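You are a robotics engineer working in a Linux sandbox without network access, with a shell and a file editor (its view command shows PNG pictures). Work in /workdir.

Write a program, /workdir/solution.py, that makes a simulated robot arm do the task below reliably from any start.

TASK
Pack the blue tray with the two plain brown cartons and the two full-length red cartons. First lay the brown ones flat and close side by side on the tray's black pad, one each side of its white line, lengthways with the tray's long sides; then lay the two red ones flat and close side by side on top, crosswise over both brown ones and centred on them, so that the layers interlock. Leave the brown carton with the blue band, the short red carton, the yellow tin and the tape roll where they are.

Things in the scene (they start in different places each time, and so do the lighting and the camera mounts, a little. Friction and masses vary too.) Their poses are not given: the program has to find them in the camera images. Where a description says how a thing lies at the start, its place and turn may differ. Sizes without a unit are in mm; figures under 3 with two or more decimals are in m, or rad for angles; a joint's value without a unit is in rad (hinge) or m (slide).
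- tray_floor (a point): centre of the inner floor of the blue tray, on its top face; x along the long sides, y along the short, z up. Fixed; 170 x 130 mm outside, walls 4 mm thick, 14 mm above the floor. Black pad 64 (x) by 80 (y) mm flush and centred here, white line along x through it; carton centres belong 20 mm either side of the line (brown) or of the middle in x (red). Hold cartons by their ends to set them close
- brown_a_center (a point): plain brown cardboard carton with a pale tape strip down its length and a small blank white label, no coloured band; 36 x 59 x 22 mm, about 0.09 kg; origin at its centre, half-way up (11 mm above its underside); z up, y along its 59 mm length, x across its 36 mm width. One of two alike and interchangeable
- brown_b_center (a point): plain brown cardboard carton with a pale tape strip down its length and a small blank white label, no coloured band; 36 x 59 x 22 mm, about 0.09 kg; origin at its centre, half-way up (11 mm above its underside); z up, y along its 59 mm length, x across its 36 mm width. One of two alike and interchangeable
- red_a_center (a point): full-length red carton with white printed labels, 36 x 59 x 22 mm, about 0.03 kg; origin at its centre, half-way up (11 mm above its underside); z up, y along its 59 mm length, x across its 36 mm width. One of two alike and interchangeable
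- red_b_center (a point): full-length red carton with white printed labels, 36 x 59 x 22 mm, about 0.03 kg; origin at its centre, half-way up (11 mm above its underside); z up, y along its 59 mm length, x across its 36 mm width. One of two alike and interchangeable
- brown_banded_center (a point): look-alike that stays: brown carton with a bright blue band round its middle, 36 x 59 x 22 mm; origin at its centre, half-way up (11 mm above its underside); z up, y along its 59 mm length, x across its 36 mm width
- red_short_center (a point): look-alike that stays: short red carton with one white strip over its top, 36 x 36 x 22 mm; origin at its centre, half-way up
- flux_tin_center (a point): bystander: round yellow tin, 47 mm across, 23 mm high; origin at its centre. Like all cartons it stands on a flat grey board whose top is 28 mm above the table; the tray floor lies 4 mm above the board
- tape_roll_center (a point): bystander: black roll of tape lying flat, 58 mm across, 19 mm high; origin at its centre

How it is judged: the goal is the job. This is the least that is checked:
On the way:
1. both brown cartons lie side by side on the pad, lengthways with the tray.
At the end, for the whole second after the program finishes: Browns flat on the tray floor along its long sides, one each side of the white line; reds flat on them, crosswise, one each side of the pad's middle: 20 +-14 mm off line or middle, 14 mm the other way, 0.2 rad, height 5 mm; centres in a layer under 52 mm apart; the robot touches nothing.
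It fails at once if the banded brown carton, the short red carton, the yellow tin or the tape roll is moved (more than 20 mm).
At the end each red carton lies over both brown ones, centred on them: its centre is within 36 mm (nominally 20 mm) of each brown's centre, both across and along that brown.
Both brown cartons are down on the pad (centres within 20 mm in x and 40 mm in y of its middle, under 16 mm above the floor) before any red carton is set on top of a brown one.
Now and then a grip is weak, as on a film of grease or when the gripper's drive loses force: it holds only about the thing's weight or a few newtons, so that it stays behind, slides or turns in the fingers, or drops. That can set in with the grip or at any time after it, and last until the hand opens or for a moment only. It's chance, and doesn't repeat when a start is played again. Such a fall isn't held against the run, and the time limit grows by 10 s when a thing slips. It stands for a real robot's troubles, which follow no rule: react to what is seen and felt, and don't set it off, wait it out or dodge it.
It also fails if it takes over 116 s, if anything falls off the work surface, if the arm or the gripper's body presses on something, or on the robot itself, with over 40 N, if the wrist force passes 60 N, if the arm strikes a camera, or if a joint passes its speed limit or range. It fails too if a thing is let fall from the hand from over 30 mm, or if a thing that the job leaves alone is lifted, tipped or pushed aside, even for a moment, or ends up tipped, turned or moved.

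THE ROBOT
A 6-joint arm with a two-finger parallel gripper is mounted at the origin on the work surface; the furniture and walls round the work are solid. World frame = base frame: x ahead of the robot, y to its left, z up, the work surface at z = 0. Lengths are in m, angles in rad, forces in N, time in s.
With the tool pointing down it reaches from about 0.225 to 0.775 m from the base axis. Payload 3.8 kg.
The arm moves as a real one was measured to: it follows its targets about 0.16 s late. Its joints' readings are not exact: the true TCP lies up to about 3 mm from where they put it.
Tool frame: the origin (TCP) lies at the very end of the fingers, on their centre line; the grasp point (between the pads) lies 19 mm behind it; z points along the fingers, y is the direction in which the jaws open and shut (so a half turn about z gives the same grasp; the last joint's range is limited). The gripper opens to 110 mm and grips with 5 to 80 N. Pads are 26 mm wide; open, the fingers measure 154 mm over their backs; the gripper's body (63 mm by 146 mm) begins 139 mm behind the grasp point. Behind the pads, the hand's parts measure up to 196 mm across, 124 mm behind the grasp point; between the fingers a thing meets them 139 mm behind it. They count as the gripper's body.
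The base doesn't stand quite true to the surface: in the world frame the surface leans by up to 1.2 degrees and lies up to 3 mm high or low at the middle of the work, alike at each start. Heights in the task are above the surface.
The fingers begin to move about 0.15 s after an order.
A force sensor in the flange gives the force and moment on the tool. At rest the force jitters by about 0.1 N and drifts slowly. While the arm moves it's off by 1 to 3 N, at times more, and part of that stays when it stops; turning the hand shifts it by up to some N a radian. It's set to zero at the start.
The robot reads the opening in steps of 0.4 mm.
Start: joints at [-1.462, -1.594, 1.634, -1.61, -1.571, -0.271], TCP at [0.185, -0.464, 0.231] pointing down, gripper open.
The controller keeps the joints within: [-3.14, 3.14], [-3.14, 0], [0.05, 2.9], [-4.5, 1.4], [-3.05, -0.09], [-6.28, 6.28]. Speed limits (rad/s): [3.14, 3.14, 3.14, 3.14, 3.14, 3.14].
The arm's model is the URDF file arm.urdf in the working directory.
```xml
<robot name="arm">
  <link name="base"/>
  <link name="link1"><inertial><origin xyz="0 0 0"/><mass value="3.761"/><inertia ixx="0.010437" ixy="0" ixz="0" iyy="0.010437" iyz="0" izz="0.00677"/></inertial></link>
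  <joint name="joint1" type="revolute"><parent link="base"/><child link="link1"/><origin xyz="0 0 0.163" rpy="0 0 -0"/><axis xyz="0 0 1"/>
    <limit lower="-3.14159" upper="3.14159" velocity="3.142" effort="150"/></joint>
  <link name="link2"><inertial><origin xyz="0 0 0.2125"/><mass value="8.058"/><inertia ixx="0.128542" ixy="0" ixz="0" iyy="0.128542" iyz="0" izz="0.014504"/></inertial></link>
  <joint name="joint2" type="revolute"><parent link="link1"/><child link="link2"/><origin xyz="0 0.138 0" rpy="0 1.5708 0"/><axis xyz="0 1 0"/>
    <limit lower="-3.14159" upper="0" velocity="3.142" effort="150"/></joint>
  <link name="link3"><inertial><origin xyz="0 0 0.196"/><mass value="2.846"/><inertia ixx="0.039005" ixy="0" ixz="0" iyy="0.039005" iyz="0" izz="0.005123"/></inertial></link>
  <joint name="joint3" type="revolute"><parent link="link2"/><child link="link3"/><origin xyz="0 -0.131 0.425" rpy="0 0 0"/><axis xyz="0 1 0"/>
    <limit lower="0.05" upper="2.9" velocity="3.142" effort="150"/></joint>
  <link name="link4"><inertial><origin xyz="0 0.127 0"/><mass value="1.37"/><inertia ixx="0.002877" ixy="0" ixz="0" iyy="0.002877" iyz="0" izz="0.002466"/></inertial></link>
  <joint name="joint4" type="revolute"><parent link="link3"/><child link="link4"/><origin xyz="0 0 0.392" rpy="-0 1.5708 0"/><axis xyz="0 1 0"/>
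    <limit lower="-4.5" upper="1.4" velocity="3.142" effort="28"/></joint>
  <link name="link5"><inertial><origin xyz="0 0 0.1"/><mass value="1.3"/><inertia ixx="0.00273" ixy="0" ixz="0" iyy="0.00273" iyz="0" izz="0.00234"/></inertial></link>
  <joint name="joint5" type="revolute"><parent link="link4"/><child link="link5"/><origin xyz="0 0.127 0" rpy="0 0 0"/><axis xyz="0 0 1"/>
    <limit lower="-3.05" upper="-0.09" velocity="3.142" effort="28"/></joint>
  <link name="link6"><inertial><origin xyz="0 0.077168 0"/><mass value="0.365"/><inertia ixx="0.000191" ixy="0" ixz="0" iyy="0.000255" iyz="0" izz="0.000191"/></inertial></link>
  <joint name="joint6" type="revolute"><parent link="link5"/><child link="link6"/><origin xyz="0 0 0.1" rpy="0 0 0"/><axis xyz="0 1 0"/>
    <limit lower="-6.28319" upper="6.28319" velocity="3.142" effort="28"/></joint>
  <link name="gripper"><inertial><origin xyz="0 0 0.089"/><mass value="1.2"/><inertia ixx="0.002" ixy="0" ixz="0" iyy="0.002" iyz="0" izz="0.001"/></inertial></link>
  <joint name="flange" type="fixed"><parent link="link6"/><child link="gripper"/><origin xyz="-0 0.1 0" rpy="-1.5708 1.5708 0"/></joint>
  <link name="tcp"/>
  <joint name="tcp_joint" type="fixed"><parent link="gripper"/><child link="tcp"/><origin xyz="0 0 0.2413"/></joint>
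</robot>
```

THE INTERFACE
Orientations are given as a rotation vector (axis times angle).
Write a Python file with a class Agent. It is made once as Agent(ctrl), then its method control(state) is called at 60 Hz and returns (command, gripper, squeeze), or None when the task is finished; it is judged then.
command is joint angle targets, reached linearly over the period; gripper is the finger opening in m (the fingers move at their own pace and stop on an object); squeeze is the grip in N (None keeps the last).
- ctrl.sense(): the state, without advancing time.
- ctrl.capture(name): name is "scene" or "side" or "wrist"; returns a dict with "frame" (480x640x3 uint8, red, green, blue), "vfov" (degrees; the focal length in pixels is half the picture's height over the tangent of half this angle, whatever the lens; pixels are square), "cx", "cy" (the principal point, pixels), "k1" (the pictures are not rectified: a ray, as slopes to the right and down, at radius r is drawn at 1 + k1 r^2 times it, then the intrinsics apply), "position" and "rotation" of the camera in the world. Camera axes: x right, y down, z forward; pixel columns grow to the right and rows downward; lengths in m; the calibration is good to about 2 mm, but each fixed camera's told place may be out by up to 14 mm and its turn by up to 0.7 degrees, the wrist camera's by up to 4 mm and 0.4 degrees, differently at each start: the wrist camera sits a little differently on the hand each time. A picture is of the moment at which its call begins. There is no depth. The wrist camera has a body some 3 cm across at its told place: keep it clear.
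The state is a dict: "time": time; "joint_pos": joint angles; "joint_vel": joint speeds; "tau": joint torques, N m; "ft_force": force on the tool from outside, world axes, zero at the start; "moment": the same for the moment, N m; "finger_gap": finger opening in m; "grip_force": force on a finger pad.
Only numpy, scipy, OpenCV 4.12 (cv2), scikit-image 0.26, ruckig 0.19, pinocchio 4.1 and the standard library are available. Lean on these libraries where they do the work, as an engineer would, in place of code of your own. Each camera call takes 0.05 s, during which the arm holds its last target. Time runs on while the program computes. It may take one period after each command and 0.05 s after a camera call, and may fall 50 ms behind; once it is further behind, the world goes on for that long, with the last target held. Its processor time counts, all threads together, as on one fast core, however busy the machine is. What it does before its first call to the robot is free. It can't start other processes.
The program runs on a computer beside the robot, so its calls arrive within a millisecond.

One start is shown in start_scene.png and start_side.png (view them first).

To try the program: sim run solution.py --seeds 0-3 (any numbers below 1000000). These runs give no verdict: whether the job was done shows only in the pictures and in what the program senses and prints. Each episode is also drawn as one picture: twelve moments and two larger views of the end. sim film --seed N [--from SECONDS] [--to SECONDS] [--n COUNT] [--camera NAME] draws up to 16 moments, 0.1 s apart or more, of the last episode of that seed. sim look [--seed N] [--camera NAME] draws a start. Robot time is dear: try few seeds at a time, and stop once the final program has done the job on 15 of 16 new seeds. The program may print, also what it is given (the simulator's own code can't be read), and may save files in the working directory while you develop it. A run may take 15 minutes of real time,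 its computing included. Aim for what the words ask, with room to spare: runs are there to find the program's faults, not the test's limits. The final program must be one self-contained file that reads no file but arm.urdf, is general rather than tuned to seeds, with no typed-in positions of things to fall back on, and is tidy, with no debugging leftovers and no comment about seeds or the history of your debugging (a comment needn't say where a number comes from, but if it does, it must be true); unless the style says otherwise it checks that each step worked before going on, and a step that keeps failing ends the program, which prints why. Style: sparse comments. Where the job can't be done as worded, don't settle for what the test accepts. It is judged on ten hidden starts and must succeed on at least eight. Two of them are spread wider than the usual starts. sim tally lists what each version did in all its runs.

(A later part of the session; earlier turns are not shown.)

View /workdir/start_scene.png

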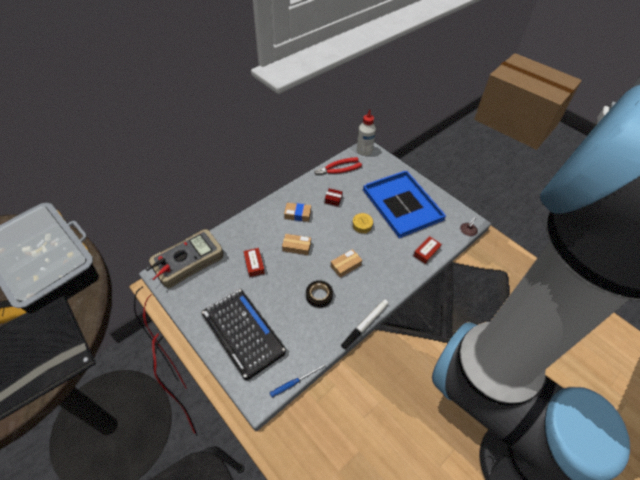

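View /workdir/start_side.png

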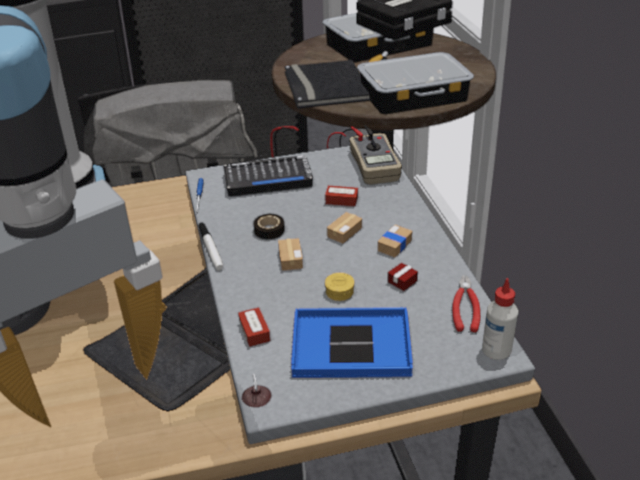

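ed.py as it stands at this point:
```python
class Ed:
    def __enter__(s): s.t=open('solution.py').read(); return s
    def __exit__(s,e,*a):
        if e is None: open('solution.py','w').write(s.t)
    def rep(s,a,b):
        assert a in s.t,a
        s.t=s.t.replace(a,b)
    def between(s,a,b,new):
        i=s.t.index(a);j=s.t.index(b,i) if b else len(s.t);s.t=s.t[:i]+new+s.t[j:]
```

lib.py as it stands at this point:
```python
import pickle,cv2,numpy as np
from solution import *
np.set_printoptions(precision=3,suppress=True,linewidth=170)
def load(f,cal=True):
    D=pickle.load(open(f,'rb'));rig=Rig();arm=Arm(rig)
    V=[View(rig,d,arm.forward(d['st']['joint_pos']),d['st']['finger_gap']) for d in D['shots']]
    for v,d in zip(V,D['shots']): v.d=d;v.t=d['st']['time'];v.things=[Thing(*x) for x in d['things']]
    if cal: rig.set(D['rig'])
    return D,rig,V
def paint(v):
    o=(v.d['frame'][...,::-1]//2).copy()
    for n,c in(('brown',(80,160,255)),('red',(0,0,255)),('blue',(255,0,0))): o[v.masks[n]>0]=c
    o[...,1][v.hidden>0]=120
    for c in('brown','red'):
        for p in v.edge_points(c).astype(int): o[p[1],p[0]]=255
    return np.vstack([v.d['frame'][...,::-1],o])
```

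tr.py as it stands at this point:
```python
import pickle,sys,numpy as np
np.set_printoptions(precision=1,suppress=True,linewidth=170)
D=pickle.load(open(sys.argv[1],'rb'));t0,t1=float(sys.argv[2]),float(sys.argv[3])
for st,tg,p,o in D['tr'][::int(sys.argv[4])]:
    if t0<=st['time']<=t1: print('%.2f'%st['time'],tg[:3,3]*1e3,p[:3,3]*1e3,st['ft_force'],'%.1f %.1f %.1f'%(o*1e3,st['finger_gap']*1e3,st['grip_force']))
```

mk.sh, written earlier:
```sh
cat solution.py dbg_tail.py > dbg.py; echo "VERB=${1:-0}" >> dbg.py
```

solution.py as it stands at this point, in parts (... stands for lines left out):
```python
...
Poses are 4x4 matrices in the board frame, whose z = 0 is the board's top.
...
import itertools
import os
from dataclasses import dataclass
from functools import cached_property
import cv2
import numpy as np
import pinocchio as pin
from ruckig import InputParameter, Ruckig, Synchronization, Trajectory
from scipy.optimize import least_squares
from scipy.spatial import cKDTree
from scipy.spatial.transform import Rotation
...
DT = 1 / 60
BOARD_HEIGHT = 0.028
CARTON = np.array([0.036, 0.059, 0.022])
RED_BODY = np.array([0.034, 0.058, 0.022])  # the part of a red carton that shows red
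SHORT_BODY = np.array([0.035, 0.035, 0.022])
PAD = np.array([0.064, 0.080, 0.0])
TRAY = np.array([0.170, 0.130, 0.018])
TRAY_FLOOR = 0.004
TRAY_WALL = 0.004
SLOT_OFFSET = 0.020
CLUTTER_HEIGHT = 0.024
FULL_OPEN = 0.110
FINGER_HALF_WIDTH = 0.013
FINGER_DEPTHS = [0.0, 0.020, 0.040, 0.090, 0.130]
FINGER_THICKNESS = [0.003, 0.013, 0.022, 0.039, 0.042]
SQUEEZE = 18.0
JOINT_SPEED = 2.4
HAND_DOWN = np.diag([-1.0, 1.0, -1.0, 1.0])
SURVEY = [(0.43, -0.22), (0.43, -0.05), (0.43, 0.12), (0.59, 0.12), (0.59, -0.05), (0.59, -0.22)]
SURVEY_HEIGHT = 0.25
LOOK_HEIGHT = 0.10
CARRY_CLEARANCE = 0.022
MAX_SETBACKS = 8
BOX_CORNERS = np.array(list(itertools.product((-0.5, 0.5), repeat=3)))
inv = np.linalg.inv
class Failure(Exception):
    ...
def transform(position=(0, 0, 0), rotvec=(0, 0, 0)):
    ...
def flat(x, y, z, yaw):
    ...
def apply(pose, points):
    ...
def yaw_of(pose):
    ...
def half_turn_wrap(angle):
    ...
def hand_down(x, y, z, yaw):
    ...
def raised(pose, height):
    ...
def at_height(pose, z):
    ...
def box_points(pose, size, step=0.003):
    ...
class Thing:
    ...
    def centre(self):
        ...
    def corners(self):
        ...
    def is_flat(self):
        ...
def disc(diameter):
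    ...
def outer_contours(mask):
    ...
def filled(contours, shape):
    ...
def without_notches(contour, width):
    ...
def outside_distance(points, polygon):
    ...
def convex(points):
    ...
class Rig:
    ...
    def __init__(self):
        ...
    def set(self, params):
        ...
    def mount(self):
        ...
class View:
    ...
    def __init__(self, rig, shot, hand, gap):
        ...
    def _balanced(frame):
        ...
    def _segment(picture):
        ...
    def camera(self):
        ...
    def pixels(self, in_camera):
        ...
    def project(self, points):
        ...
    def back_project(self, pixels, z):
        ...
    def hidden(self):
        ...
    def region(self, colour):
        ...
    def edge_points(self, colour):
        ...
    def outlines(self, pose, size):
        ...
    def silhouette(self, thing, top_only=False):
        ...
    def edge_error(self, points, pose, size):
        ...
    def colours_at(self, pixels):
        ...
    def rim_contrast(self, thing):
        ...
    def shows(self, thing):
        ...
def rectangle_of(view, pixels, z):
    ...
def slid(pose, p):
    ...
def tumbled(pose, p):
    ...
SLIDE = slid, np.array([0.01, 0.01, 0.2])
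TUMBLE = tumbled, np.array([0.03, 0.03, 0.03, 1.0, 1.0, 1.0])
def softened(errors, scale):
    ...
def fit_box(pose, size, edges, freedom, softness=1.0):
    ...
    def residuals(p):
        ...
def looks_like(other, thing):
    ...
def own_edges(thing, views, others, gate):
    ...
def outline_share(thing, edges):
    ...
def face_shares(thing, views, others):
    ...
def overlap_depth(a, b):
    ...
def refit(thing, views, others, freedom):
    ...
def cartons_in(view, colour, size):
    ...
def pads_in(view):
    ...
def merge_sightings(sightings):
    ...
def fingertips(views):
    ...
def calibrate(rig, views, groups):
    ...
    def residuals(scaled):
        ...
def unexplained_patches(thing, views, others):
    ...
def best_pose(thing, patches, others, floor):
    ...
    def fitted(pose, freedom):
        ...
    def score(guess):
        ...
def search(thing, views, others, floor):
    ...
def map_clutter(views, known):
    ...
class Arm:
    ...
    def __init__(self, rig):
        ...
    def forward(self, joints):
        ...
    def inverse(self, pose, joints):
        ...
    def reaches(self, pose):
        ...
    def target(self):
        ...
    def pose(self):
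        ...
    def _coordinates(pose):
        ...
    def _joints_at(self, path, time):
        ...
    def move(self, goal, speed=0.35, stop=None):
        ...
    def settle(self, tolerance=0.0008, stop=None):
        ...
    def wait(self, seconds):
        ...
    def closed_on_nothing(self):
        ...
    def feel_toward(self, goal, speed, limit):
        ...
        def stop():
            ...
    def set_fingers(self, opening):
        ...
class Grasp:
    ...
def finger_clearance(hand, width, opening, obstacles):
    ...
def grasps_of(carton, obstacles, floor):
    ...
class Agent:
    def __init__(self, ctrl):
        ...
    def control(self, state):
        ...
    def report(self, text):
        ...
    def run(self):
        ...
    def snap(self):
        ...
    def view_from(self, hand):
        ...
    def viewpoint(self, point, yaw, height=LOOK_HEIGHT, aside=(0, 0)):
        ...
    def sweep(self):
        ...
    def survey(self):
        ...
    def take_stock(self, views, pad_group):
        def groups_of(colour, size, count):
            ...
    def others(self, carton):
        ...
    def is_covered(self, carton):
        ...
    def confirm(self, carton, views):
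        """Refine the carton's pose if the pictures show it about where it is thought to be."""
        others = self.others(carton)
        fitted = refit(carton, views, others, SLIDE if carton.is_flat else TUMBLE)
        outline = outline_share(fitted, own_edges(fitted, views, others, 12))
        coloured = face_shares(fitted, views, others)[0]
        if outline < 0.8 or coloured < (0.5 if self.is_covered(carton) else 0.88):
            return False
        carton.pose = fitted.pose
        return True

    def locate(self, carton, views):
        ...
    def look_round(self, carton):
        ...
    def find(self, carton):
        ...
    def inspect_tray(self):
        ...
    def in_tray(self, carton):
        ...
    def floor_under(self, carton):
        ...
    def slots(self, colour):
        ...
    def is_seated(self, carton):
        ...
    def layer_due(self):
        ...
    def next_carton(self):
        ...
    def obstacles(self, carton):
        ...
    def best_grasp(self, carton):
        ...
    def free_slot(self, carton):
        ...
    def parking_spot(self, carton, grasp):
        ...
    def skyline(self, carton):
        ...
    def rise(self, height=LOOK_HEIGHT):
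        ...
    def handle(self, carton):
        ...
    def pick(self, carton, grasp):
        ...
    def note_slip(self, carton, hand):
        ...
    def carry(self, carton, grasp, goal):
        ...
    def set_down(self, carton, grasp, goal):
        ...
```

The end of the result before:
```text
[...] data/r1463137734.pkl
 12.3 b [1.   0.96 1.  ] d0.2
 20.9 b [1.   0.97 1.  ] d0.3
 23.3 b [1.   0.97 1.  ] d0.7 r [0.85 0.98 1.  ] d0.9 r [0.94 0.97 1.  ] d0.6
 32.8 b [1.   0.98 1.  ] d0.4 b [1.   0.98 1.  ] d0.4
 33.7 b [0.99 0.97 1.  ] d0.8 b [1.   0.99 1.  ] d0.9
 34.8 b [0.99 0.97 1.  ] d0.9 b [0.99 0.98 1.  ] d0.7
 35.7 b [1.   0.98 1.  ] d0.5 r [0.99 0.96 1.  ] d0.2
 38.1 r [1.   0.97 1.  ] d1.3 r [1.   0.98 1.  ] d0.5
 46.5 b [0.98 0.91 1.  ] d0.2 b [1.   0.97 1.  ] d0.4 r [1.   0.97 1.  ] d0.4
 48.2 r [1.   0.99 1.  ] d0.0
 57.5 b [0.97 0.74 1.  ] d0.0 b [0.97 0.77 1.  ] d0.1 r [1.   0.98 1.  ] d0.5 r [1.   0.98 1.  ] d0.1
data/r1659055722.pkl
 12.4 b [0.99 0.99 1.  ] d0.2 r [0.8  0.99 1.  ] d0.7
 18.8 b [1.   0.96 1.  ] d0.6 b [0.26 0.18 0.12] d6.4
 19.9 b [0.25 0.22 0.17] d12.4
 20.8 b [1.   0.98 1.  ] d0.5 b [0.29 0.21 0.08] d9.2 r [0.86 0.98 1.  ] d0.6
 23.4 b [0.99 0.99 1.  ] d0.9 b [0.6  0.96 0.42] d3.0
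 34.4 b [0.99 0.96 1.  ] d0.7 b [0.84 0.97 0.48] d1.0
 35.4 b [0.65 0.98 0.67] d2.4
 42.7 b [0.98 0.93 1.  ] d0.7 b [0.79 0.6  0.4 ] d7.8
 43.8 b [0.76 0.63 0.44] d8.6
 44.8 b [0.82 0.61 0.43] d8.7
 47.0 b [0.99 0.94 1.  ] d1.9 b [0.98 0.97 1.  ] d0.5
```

```bash
cd /workdir; python3 - <<'E'
from ed import Ed
with Ed() as e:
    e.rep('''        coloured = face_shares(fitted, views, others)[0]
        if outline < 0.8 or coloured < (0.5 if self.is_covered(carton) else 0.88):''','''        coloured, rim = face_shares(fitted, views, others)
        if outline < 0.75 or rim < 0.6 or coloured < (0.5 if self.is_covered(carton) else 0.85):''')
E
cat > off7.py <<'E'
# replay look_round on logged triples
from lib import *
import solution,sys,time
T=[]
for f in sys.argv[1:]:
    D,rig,V=load(f);print(f)
    A=Agent(None);A.pad=Thing('pad',PAD,D['pad'])
    hi=[v for v in V[8:] if abs((inv(rig.board)@v.hand)[2,3]-.14)<.004]
    for i in range(0,len(hi)-2,3):
        vs=hi[i:i+3];A.cartons=vs[0].things[:4];A.lookalikes=vs[0].things[4:]
        aim=(vs[0].camera[:2,3]+vs[1].camera[:2,3])/2
        hand=sum((inv(rig.board)@v.hand) for v in vs[:2])/2;aim=hand[:2,3]-hand[:2,0]*.06
        c=min(A.cartons,key=lambda c:np.linalg.norm(c.centre[:2]-aim))
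        bp=solution.best_pose;sc=[]
        def w(*a): r=bp(*a);sc.append(round(r[1],2));return r
        solution.best_pose=w
        it=iter(vs)
        def vf(h): return next(it); yield
        def rise(): return; yield
        A.view_from=vf;A.rise=rise;A.arm.joints=vs[0].d['st']['joint_pos']
        t=time.time();list(A.look_round(c));solution.best_pose=bp
        print(' %.1f'%vs[0].t,c.colour,c.centre,c.pose[2,:3],sc,'%.2fs'%(time.time()-t))
        row=[]
        for v in vs:
            m=(v.project(c.centre[None])[0]-100).astype(int).clip(0,[440,280]);im=cv2.resize(v.d['frame'][m[1]:m[1]+200,m[0]:m[0]+200,::-1],None,fx=1.5,fy=1.5)
            for k in A.cartons:
                for o in v.outlines(k.pose,k.size): cv2.polylines(im,[((o-m)*1.5).astype(np.int32)],True,(0,255,0) if k is c else (255,0,255))
            row.append(im)
        cv2.putText(row[0],'%.1f'%vs[0].t,(5,20),0,.7,(0,255,0),2);T.append(np.hstack(row))
if len(T)%2:T.append(T[0]*0)
cv2.imwrite('m.png',np.vstack([np.hstack(T[i:i+2]) for i in range(0,len(T),2)]))
E
python3 off7.py data/r1659055722.pkl; sh mk.sh; cat dbg.py inj_tail.py > inj.py; echo "PLAN={0:.12,2:.06,4:.04}" >> inj.py; sim run inj.py --seeds 4
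```

View /workdir/m.png

```text
data/r1659055722.pkl
 18.8 brown [ 0.537 -0.203  0.025] [-0.524  0.161  0.837] [np.float64(0.69)] 0.74s
 42.7 brown [ 0.482 -0.174  0.011] [0. 0. 1.] [np.float64(0.98)] 0.13s
seed 4: ran (80.93 s, 1.23 s of it while the program computed)
  peaks (forces smoothed over 0.04 s; joint_speed as a share of its limit): {'wrist_N': 9.71, 'joint_speed': 0.56}
  printed:
    rig [ 1.0703  1.7781 -0.9999  3.0798 -2.4526  2.7615 -0.7362 -8.5404 15.3438] pad [ 0.5064 -0.2819  0.004 ] 0.17 lookalikes 2
       INJECT 16.4
     17.7 s  the brown carton slipped out of the hand
     17.7 s  looking for a brown carton
       found [ 0.5427 -0.2542  0.015 ] up [0. 0. 1.]
       pick [ 0.5424 -0.2542  0.015 ] open 0.067 tipz 0.013 clear 0.003 packs True gap 0.056979999999999996
     29.6 s  brown carton set in the tray
     36.3 s  the brown carton slipped out of the hand
     36.3 s  looking for a brown carton
       found [ 0.4751 -0.0828  0.011 ] up [0. 0. 1.]
     49.4 s  brown carton set in the tray
       INJECT 56.2
     56.8 s  the red carton slipped out of the hand
     56.8 s  looking for a red carton
       found [ 0.5651 -0.267   0.015 ] up [0. 0. 1.]
     67.2 s  red carton set in the tray
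     78.5 s  red carton set in the tray
     79.4 s  all four cartons are seen in place
       end brown [  0.8 -19.7  11. ] 1.565;   end brown [ 0.6 19.8 11. ] -1.563;   end red [-18.8  -0.2  33. ] -0.005;   end red [20.4 -0.5 33. ] -0.0;
     data/r1938363327.pkl
seed 4 drawn, picture: /workdir/pics/film_13_4.png
1 run
```

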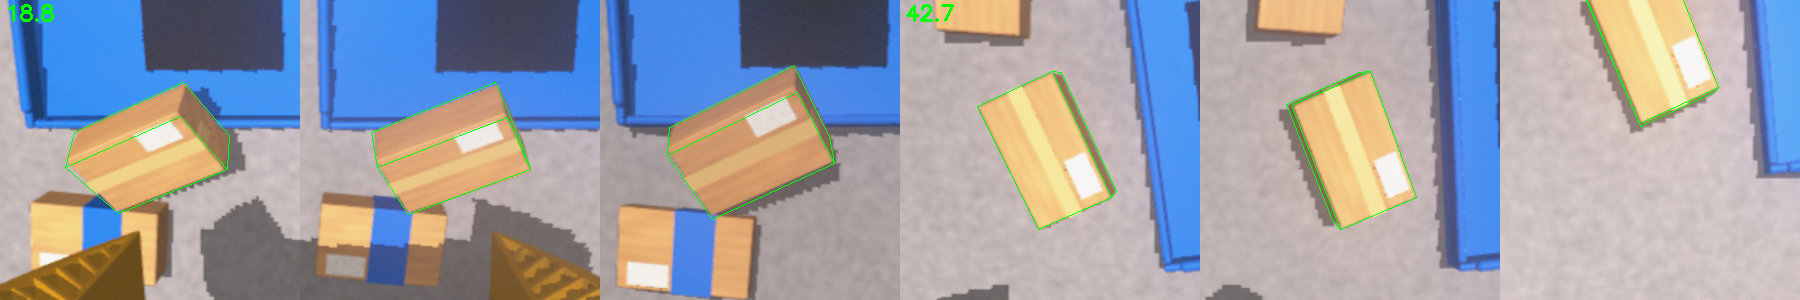

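```bash
cd /workdir; python3 tr.py data/r1938363327.pkl 34.6 36.5 4; cat > inj_tail.py <<'E'

_A2=Agent
class Agent(_A2):
    n=-1; drop=None; act=None
    def carry(s,c,g,goal):
        s.n+=1; p=PLAN.get(s.n)
        if isinstance(p,tuple):
            G=s.pad.pose@flat(p[0],p[1],0,0); G=flat(*G[:2,3],goal[2,3],yaw_of(goal)+p[2])
            r=yield from super().carry(c,g,G)
            if r:
                print('   INJECT',round(s.arm.state['time'],1),p); s.arm.opening=.066; yield from s.arm.wait(.4); s.note_slip(c,s.arm.pose)
            return False
        s.act=(c.centre.copy(),goal[:3,3].copy(),p)
        r=yield from super().carry(c,g,goal); s.act=None; return r
    def control(s,st):
        r=super().control(st)
        if r is None: return r
        if s.act and s.act[2] is not None:
            a,b,d=s.act
            if np.linalg.norm(s.arm.pose[:2,3]-b[:2])<d and s.arm.pose[2,3]>.04: s.drop=st['time']; s.act=None; print('   INJECT',round(st['time'],1))
        if s.drop and st['time']<s.drop+.15: return r[0],.066,r[2]
        return r
E
cat dbg.py inj_tail.py > inj.py; echo "PLAN={1:(.005,.0,.2),4:(.0,.0,.3)}" >> inj.py; sim run inj.py --seeds 6,7
```

```text
34.60 [475.6 -82.6   7.6] [475.6 -82.6  12.8] [7.6 1.3 0.4] 71.0 70.8 0.0
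34.67 [475.6 -82.6   5.7] [475.6 -82.6  10.7] [7.6 1.1 0.4] 71.0 70.8 0.0
34.73 [475.6 -82.6   5. ] [475.6 -82.6   8.8] [ 7.1  1.6 -0. ] 71.0 70.8 0.0
34.80 [475.6 -82.6   5. ] [475.5 -82.6   7. ] [ 7.2  1.8 -0.4] 71.0 70.8 0.0
34.87 [475.6 -82.6   5. ] [475.5 -82.6   5.9] [ 7.3  1.4 -0.5] 71.0 70.8 0.0
34.93 [475.6 -82.6   5. ] [475.5 -82.6   5.4] [7.4 1.3 0. ] 71.0 70.8 0.0
35.00 [475.6 -82.6   5. ] [475.6 -82.6   5.2] [ 7.6  1.4 -0.1] 0.0 70.8 0.0
35.07 [475.6 -82.6   5. ] [475.6 -82.6   5.1] [7.5 1.5 0. ] 0.0 70.8 0.0
35.13 [475.6 -82.6   5. ] [475.6 -82.6   5. ] [7.4 1.5 0.1] 0.0 70.8 0.0
35.20 [475.6 -82.6   5. ] [475.6 -82.6   5. ] [7.4 1.2 0.1] 0.0 57.4 21.4
35.27 [475.6 -82.6   5. ] [475.6 -82.6   5. ] [7.5 1.5 0.2] 0.0 57.4 18.0
35.33 [475.6 -82.6   5.2] [475.6 -82.6   5. ] [7.3 1.3 0.3] 0.0 57.4 18.0
35.40 [475.6 -82.6   7.6] [475.6 -82.6   5. ] [ 7.5  1.4 -0.5] 0.0 58.5 3.9
35.47 [475.6 -82.6  14.5] [475.5 -82.5   5.5] [ 7.4  1.4 -0.9] 0.0 58.9 2.1
35.53 [475.6 -82.6  24.1] [475.4 -82.5   7.8] [ 7.   1.4 -1.6] 0.0 58.9 2.0
35.60 [475.6 -82.6  34.1] [475.4 -82.5  12.9] [ 7.7  1.3 -1.5] 0.0 58.5 2.0
35.67 [475.6 -82.6  43.7] [475.5 -82.5  20.5] [ 7.5  2.4 -1.6] 0.0 58.1 2.0
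35.73 [475.6 -82.6  50.5] [475.6 -82.6  29.3] [ 7.5  1.6 -0.5] 0.0 31.2 0.0
35.80 [475.6 -82.6  52.8] [475.8 -82.7  38.2] [ 7.9  1.9 -0.3] 0.0 7.7 0.0
35.87 [475.6 -82.6  53. ] [475.9 -82.7  45.2] [7.2 1.1 0.8] 0.0 1.9 0.0
35.93 [475.6 -82.6  53. ] [475.9 -82.7  49.4] [7.6 1.1 0.1] 0.0 0.4 0.0
36.00 [475.6 -82.6  53. ] [475.8 -82.7  51.4] [7.9 1.3 0.1] 0.0 0.4 0.0
36.07 [475.6 -82.6  53. ] [475.7 -82.6  52.3] [ 7.7  1.9 -0.2] 0.0 0.4 0.0
36.13 [475.6 -82.6  53. ] [475.6 -82.6  52.7] [ 7.5  1.9 -0.3] 0.0 0.4 0.0
36.20 [475.6 -82.6  53. ] [475.6 -82.6  52.9] [ 7.7  1.8 -0.5] 0.0 0.4 0.0
36.27 [475.6 -82.6  53. ] [475.6 -82.6  52.9] [ 7.7  1.9 -0.5] 0.0 0.4 0.0
36.33 [475.6 -82.6  53.2] [475.6 -82.6  53. ] [ 7.7  1.9 -0.6] 0.0 0.4 0.0
36.40 [475.6 -82.6  55.6] [475.6 -82.6  53. ] [ 7.8  1.7 -0.6] 0.0 0.4 0.0
36.47 [475.6 -82.6  62.8] [475.5 -82.5  53.5] [ 7.8  1.5 -0.9] 0.0 0.4 0.0
seed 6: ran (88.98 s, 1.77 s of it while the program computed)
  peaks (forces smoothed over 0.04 s; joint_speed as a share of its limit): {'wrist_N': 10.69, 'joint_speed': 0.63}
  printed:
    rig [-1.008  -1.118   4.8155  1.3973  1.6479  0.8175 -0.6034 -9.0133 17.2046] pad [0.4913 0.1212 0.004 ] -0.17 lookalikes 2
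     21.9 s  brown carton set in the tray
       INJECT 30.9 (0.005, 0.0, 0.2)
     31.3 s  the brown carton slipped out of the hand
     31.3 s  looking for a brown carton
       found [0.4878 0.1651 0.022 ] up [ 0.47 -0.01  0.88]
       pick [0.4878 0.1651 0.022 ] open 0.071 tipz 0.0167 clear 0.0034 packs False gap 0.057365
     47.6 s  brown carton laid aside
     56.7 s  brown carton set in the tray
       INJECT 63.9 (0.0, 0.0, 0.3)
     64.3 s  the red carton slipped out of the hand
     64.3 s  looking for a red carton
       found [0.4904 0.1188 0.037 ] up [0. 0. 1.]
     75.4 s  red carton set in the tray
     86.4 s  red carton set in the tray
     87.5 s  all four cartons are seen in place
       end brown [  0.4 -20.4  11. ] -1.569;   end brown [ 0.6 19.2 11. ] -1.57;   end red [20.  -0.8 33. ] -0.0;   end red [-19.4  -0.8  33. ] 0.0;
     data/r2026233775.pkl
seed 7: ran (87.43 s, 2.18 s of it while the program computed)
  peaks (forces smoothed over 0.04 s; joint_speed as a share of its limit): {'wrist_N': 9.99, 'joint_speed': 0.66}
  printed:
    rig [ 2.191  -0.3459  2.3357  2.5413 -4.0525  1.979  -0.1749 -9.1878 16.7619] pad [ 0.5265 -0.2779  0.004 ] -0.21 lookalikes 2
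     20.7 s  brown carton set in the tray
       INJECT 27.1 (0.005, 0.0, 0.2)
     27.5 s  the brown carton slipped out of the hand
     27.5 s  looking for a brown carton
       found [ 0.5298 -0.3254  0.015 ] up [0. 0. 1.]
       confirm brown False [0.64 1.   0.77] moved [0.1 0.3 0. ] in pad [ 13.2 -45.4  11. ] -1.44
     32.4 s  looking for a brown carton
       found [ 0.5298 -0.3244  0.0204] up [-0.46  0.02  0.89]
       pick [ 0.5298 -0.3244  0.0204] open 0.071 tipz 0.0187 clear 0.0055 packs False gap 0.056979999999999996
     45.2 s  brown carton laid aside
     54.3 s  brown carton set in the tray
       INJECT 61.9 (0.0, 0.0, 0.3)
     62.3 s  the red carton slipped out of the hand
     62.3 s  looking for a red carton
       found [ 0.5278 -0.278   0.037 ] up [0. 0. 1.]
     73.3 s  red carton set in the tray
     85.0 s  red carton set in the tray
     86.0 s  all four cartons are seen in place
       end brown [  0.3 -19.7  11. ] 1.57;   end brown [ 0.3 19.  11. ] 1.57;   end red [20.2 -0.3 33. ] -0.001;   end red [-19.7  -0.6  33. ] 0.002;
     data/r2028172774.pkl
seed 6 drawn, picture: /workdir/pics/film_15_6.png
seed 7 drawn, picture: /workdir/pics/film_15_7.png
2 run
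```

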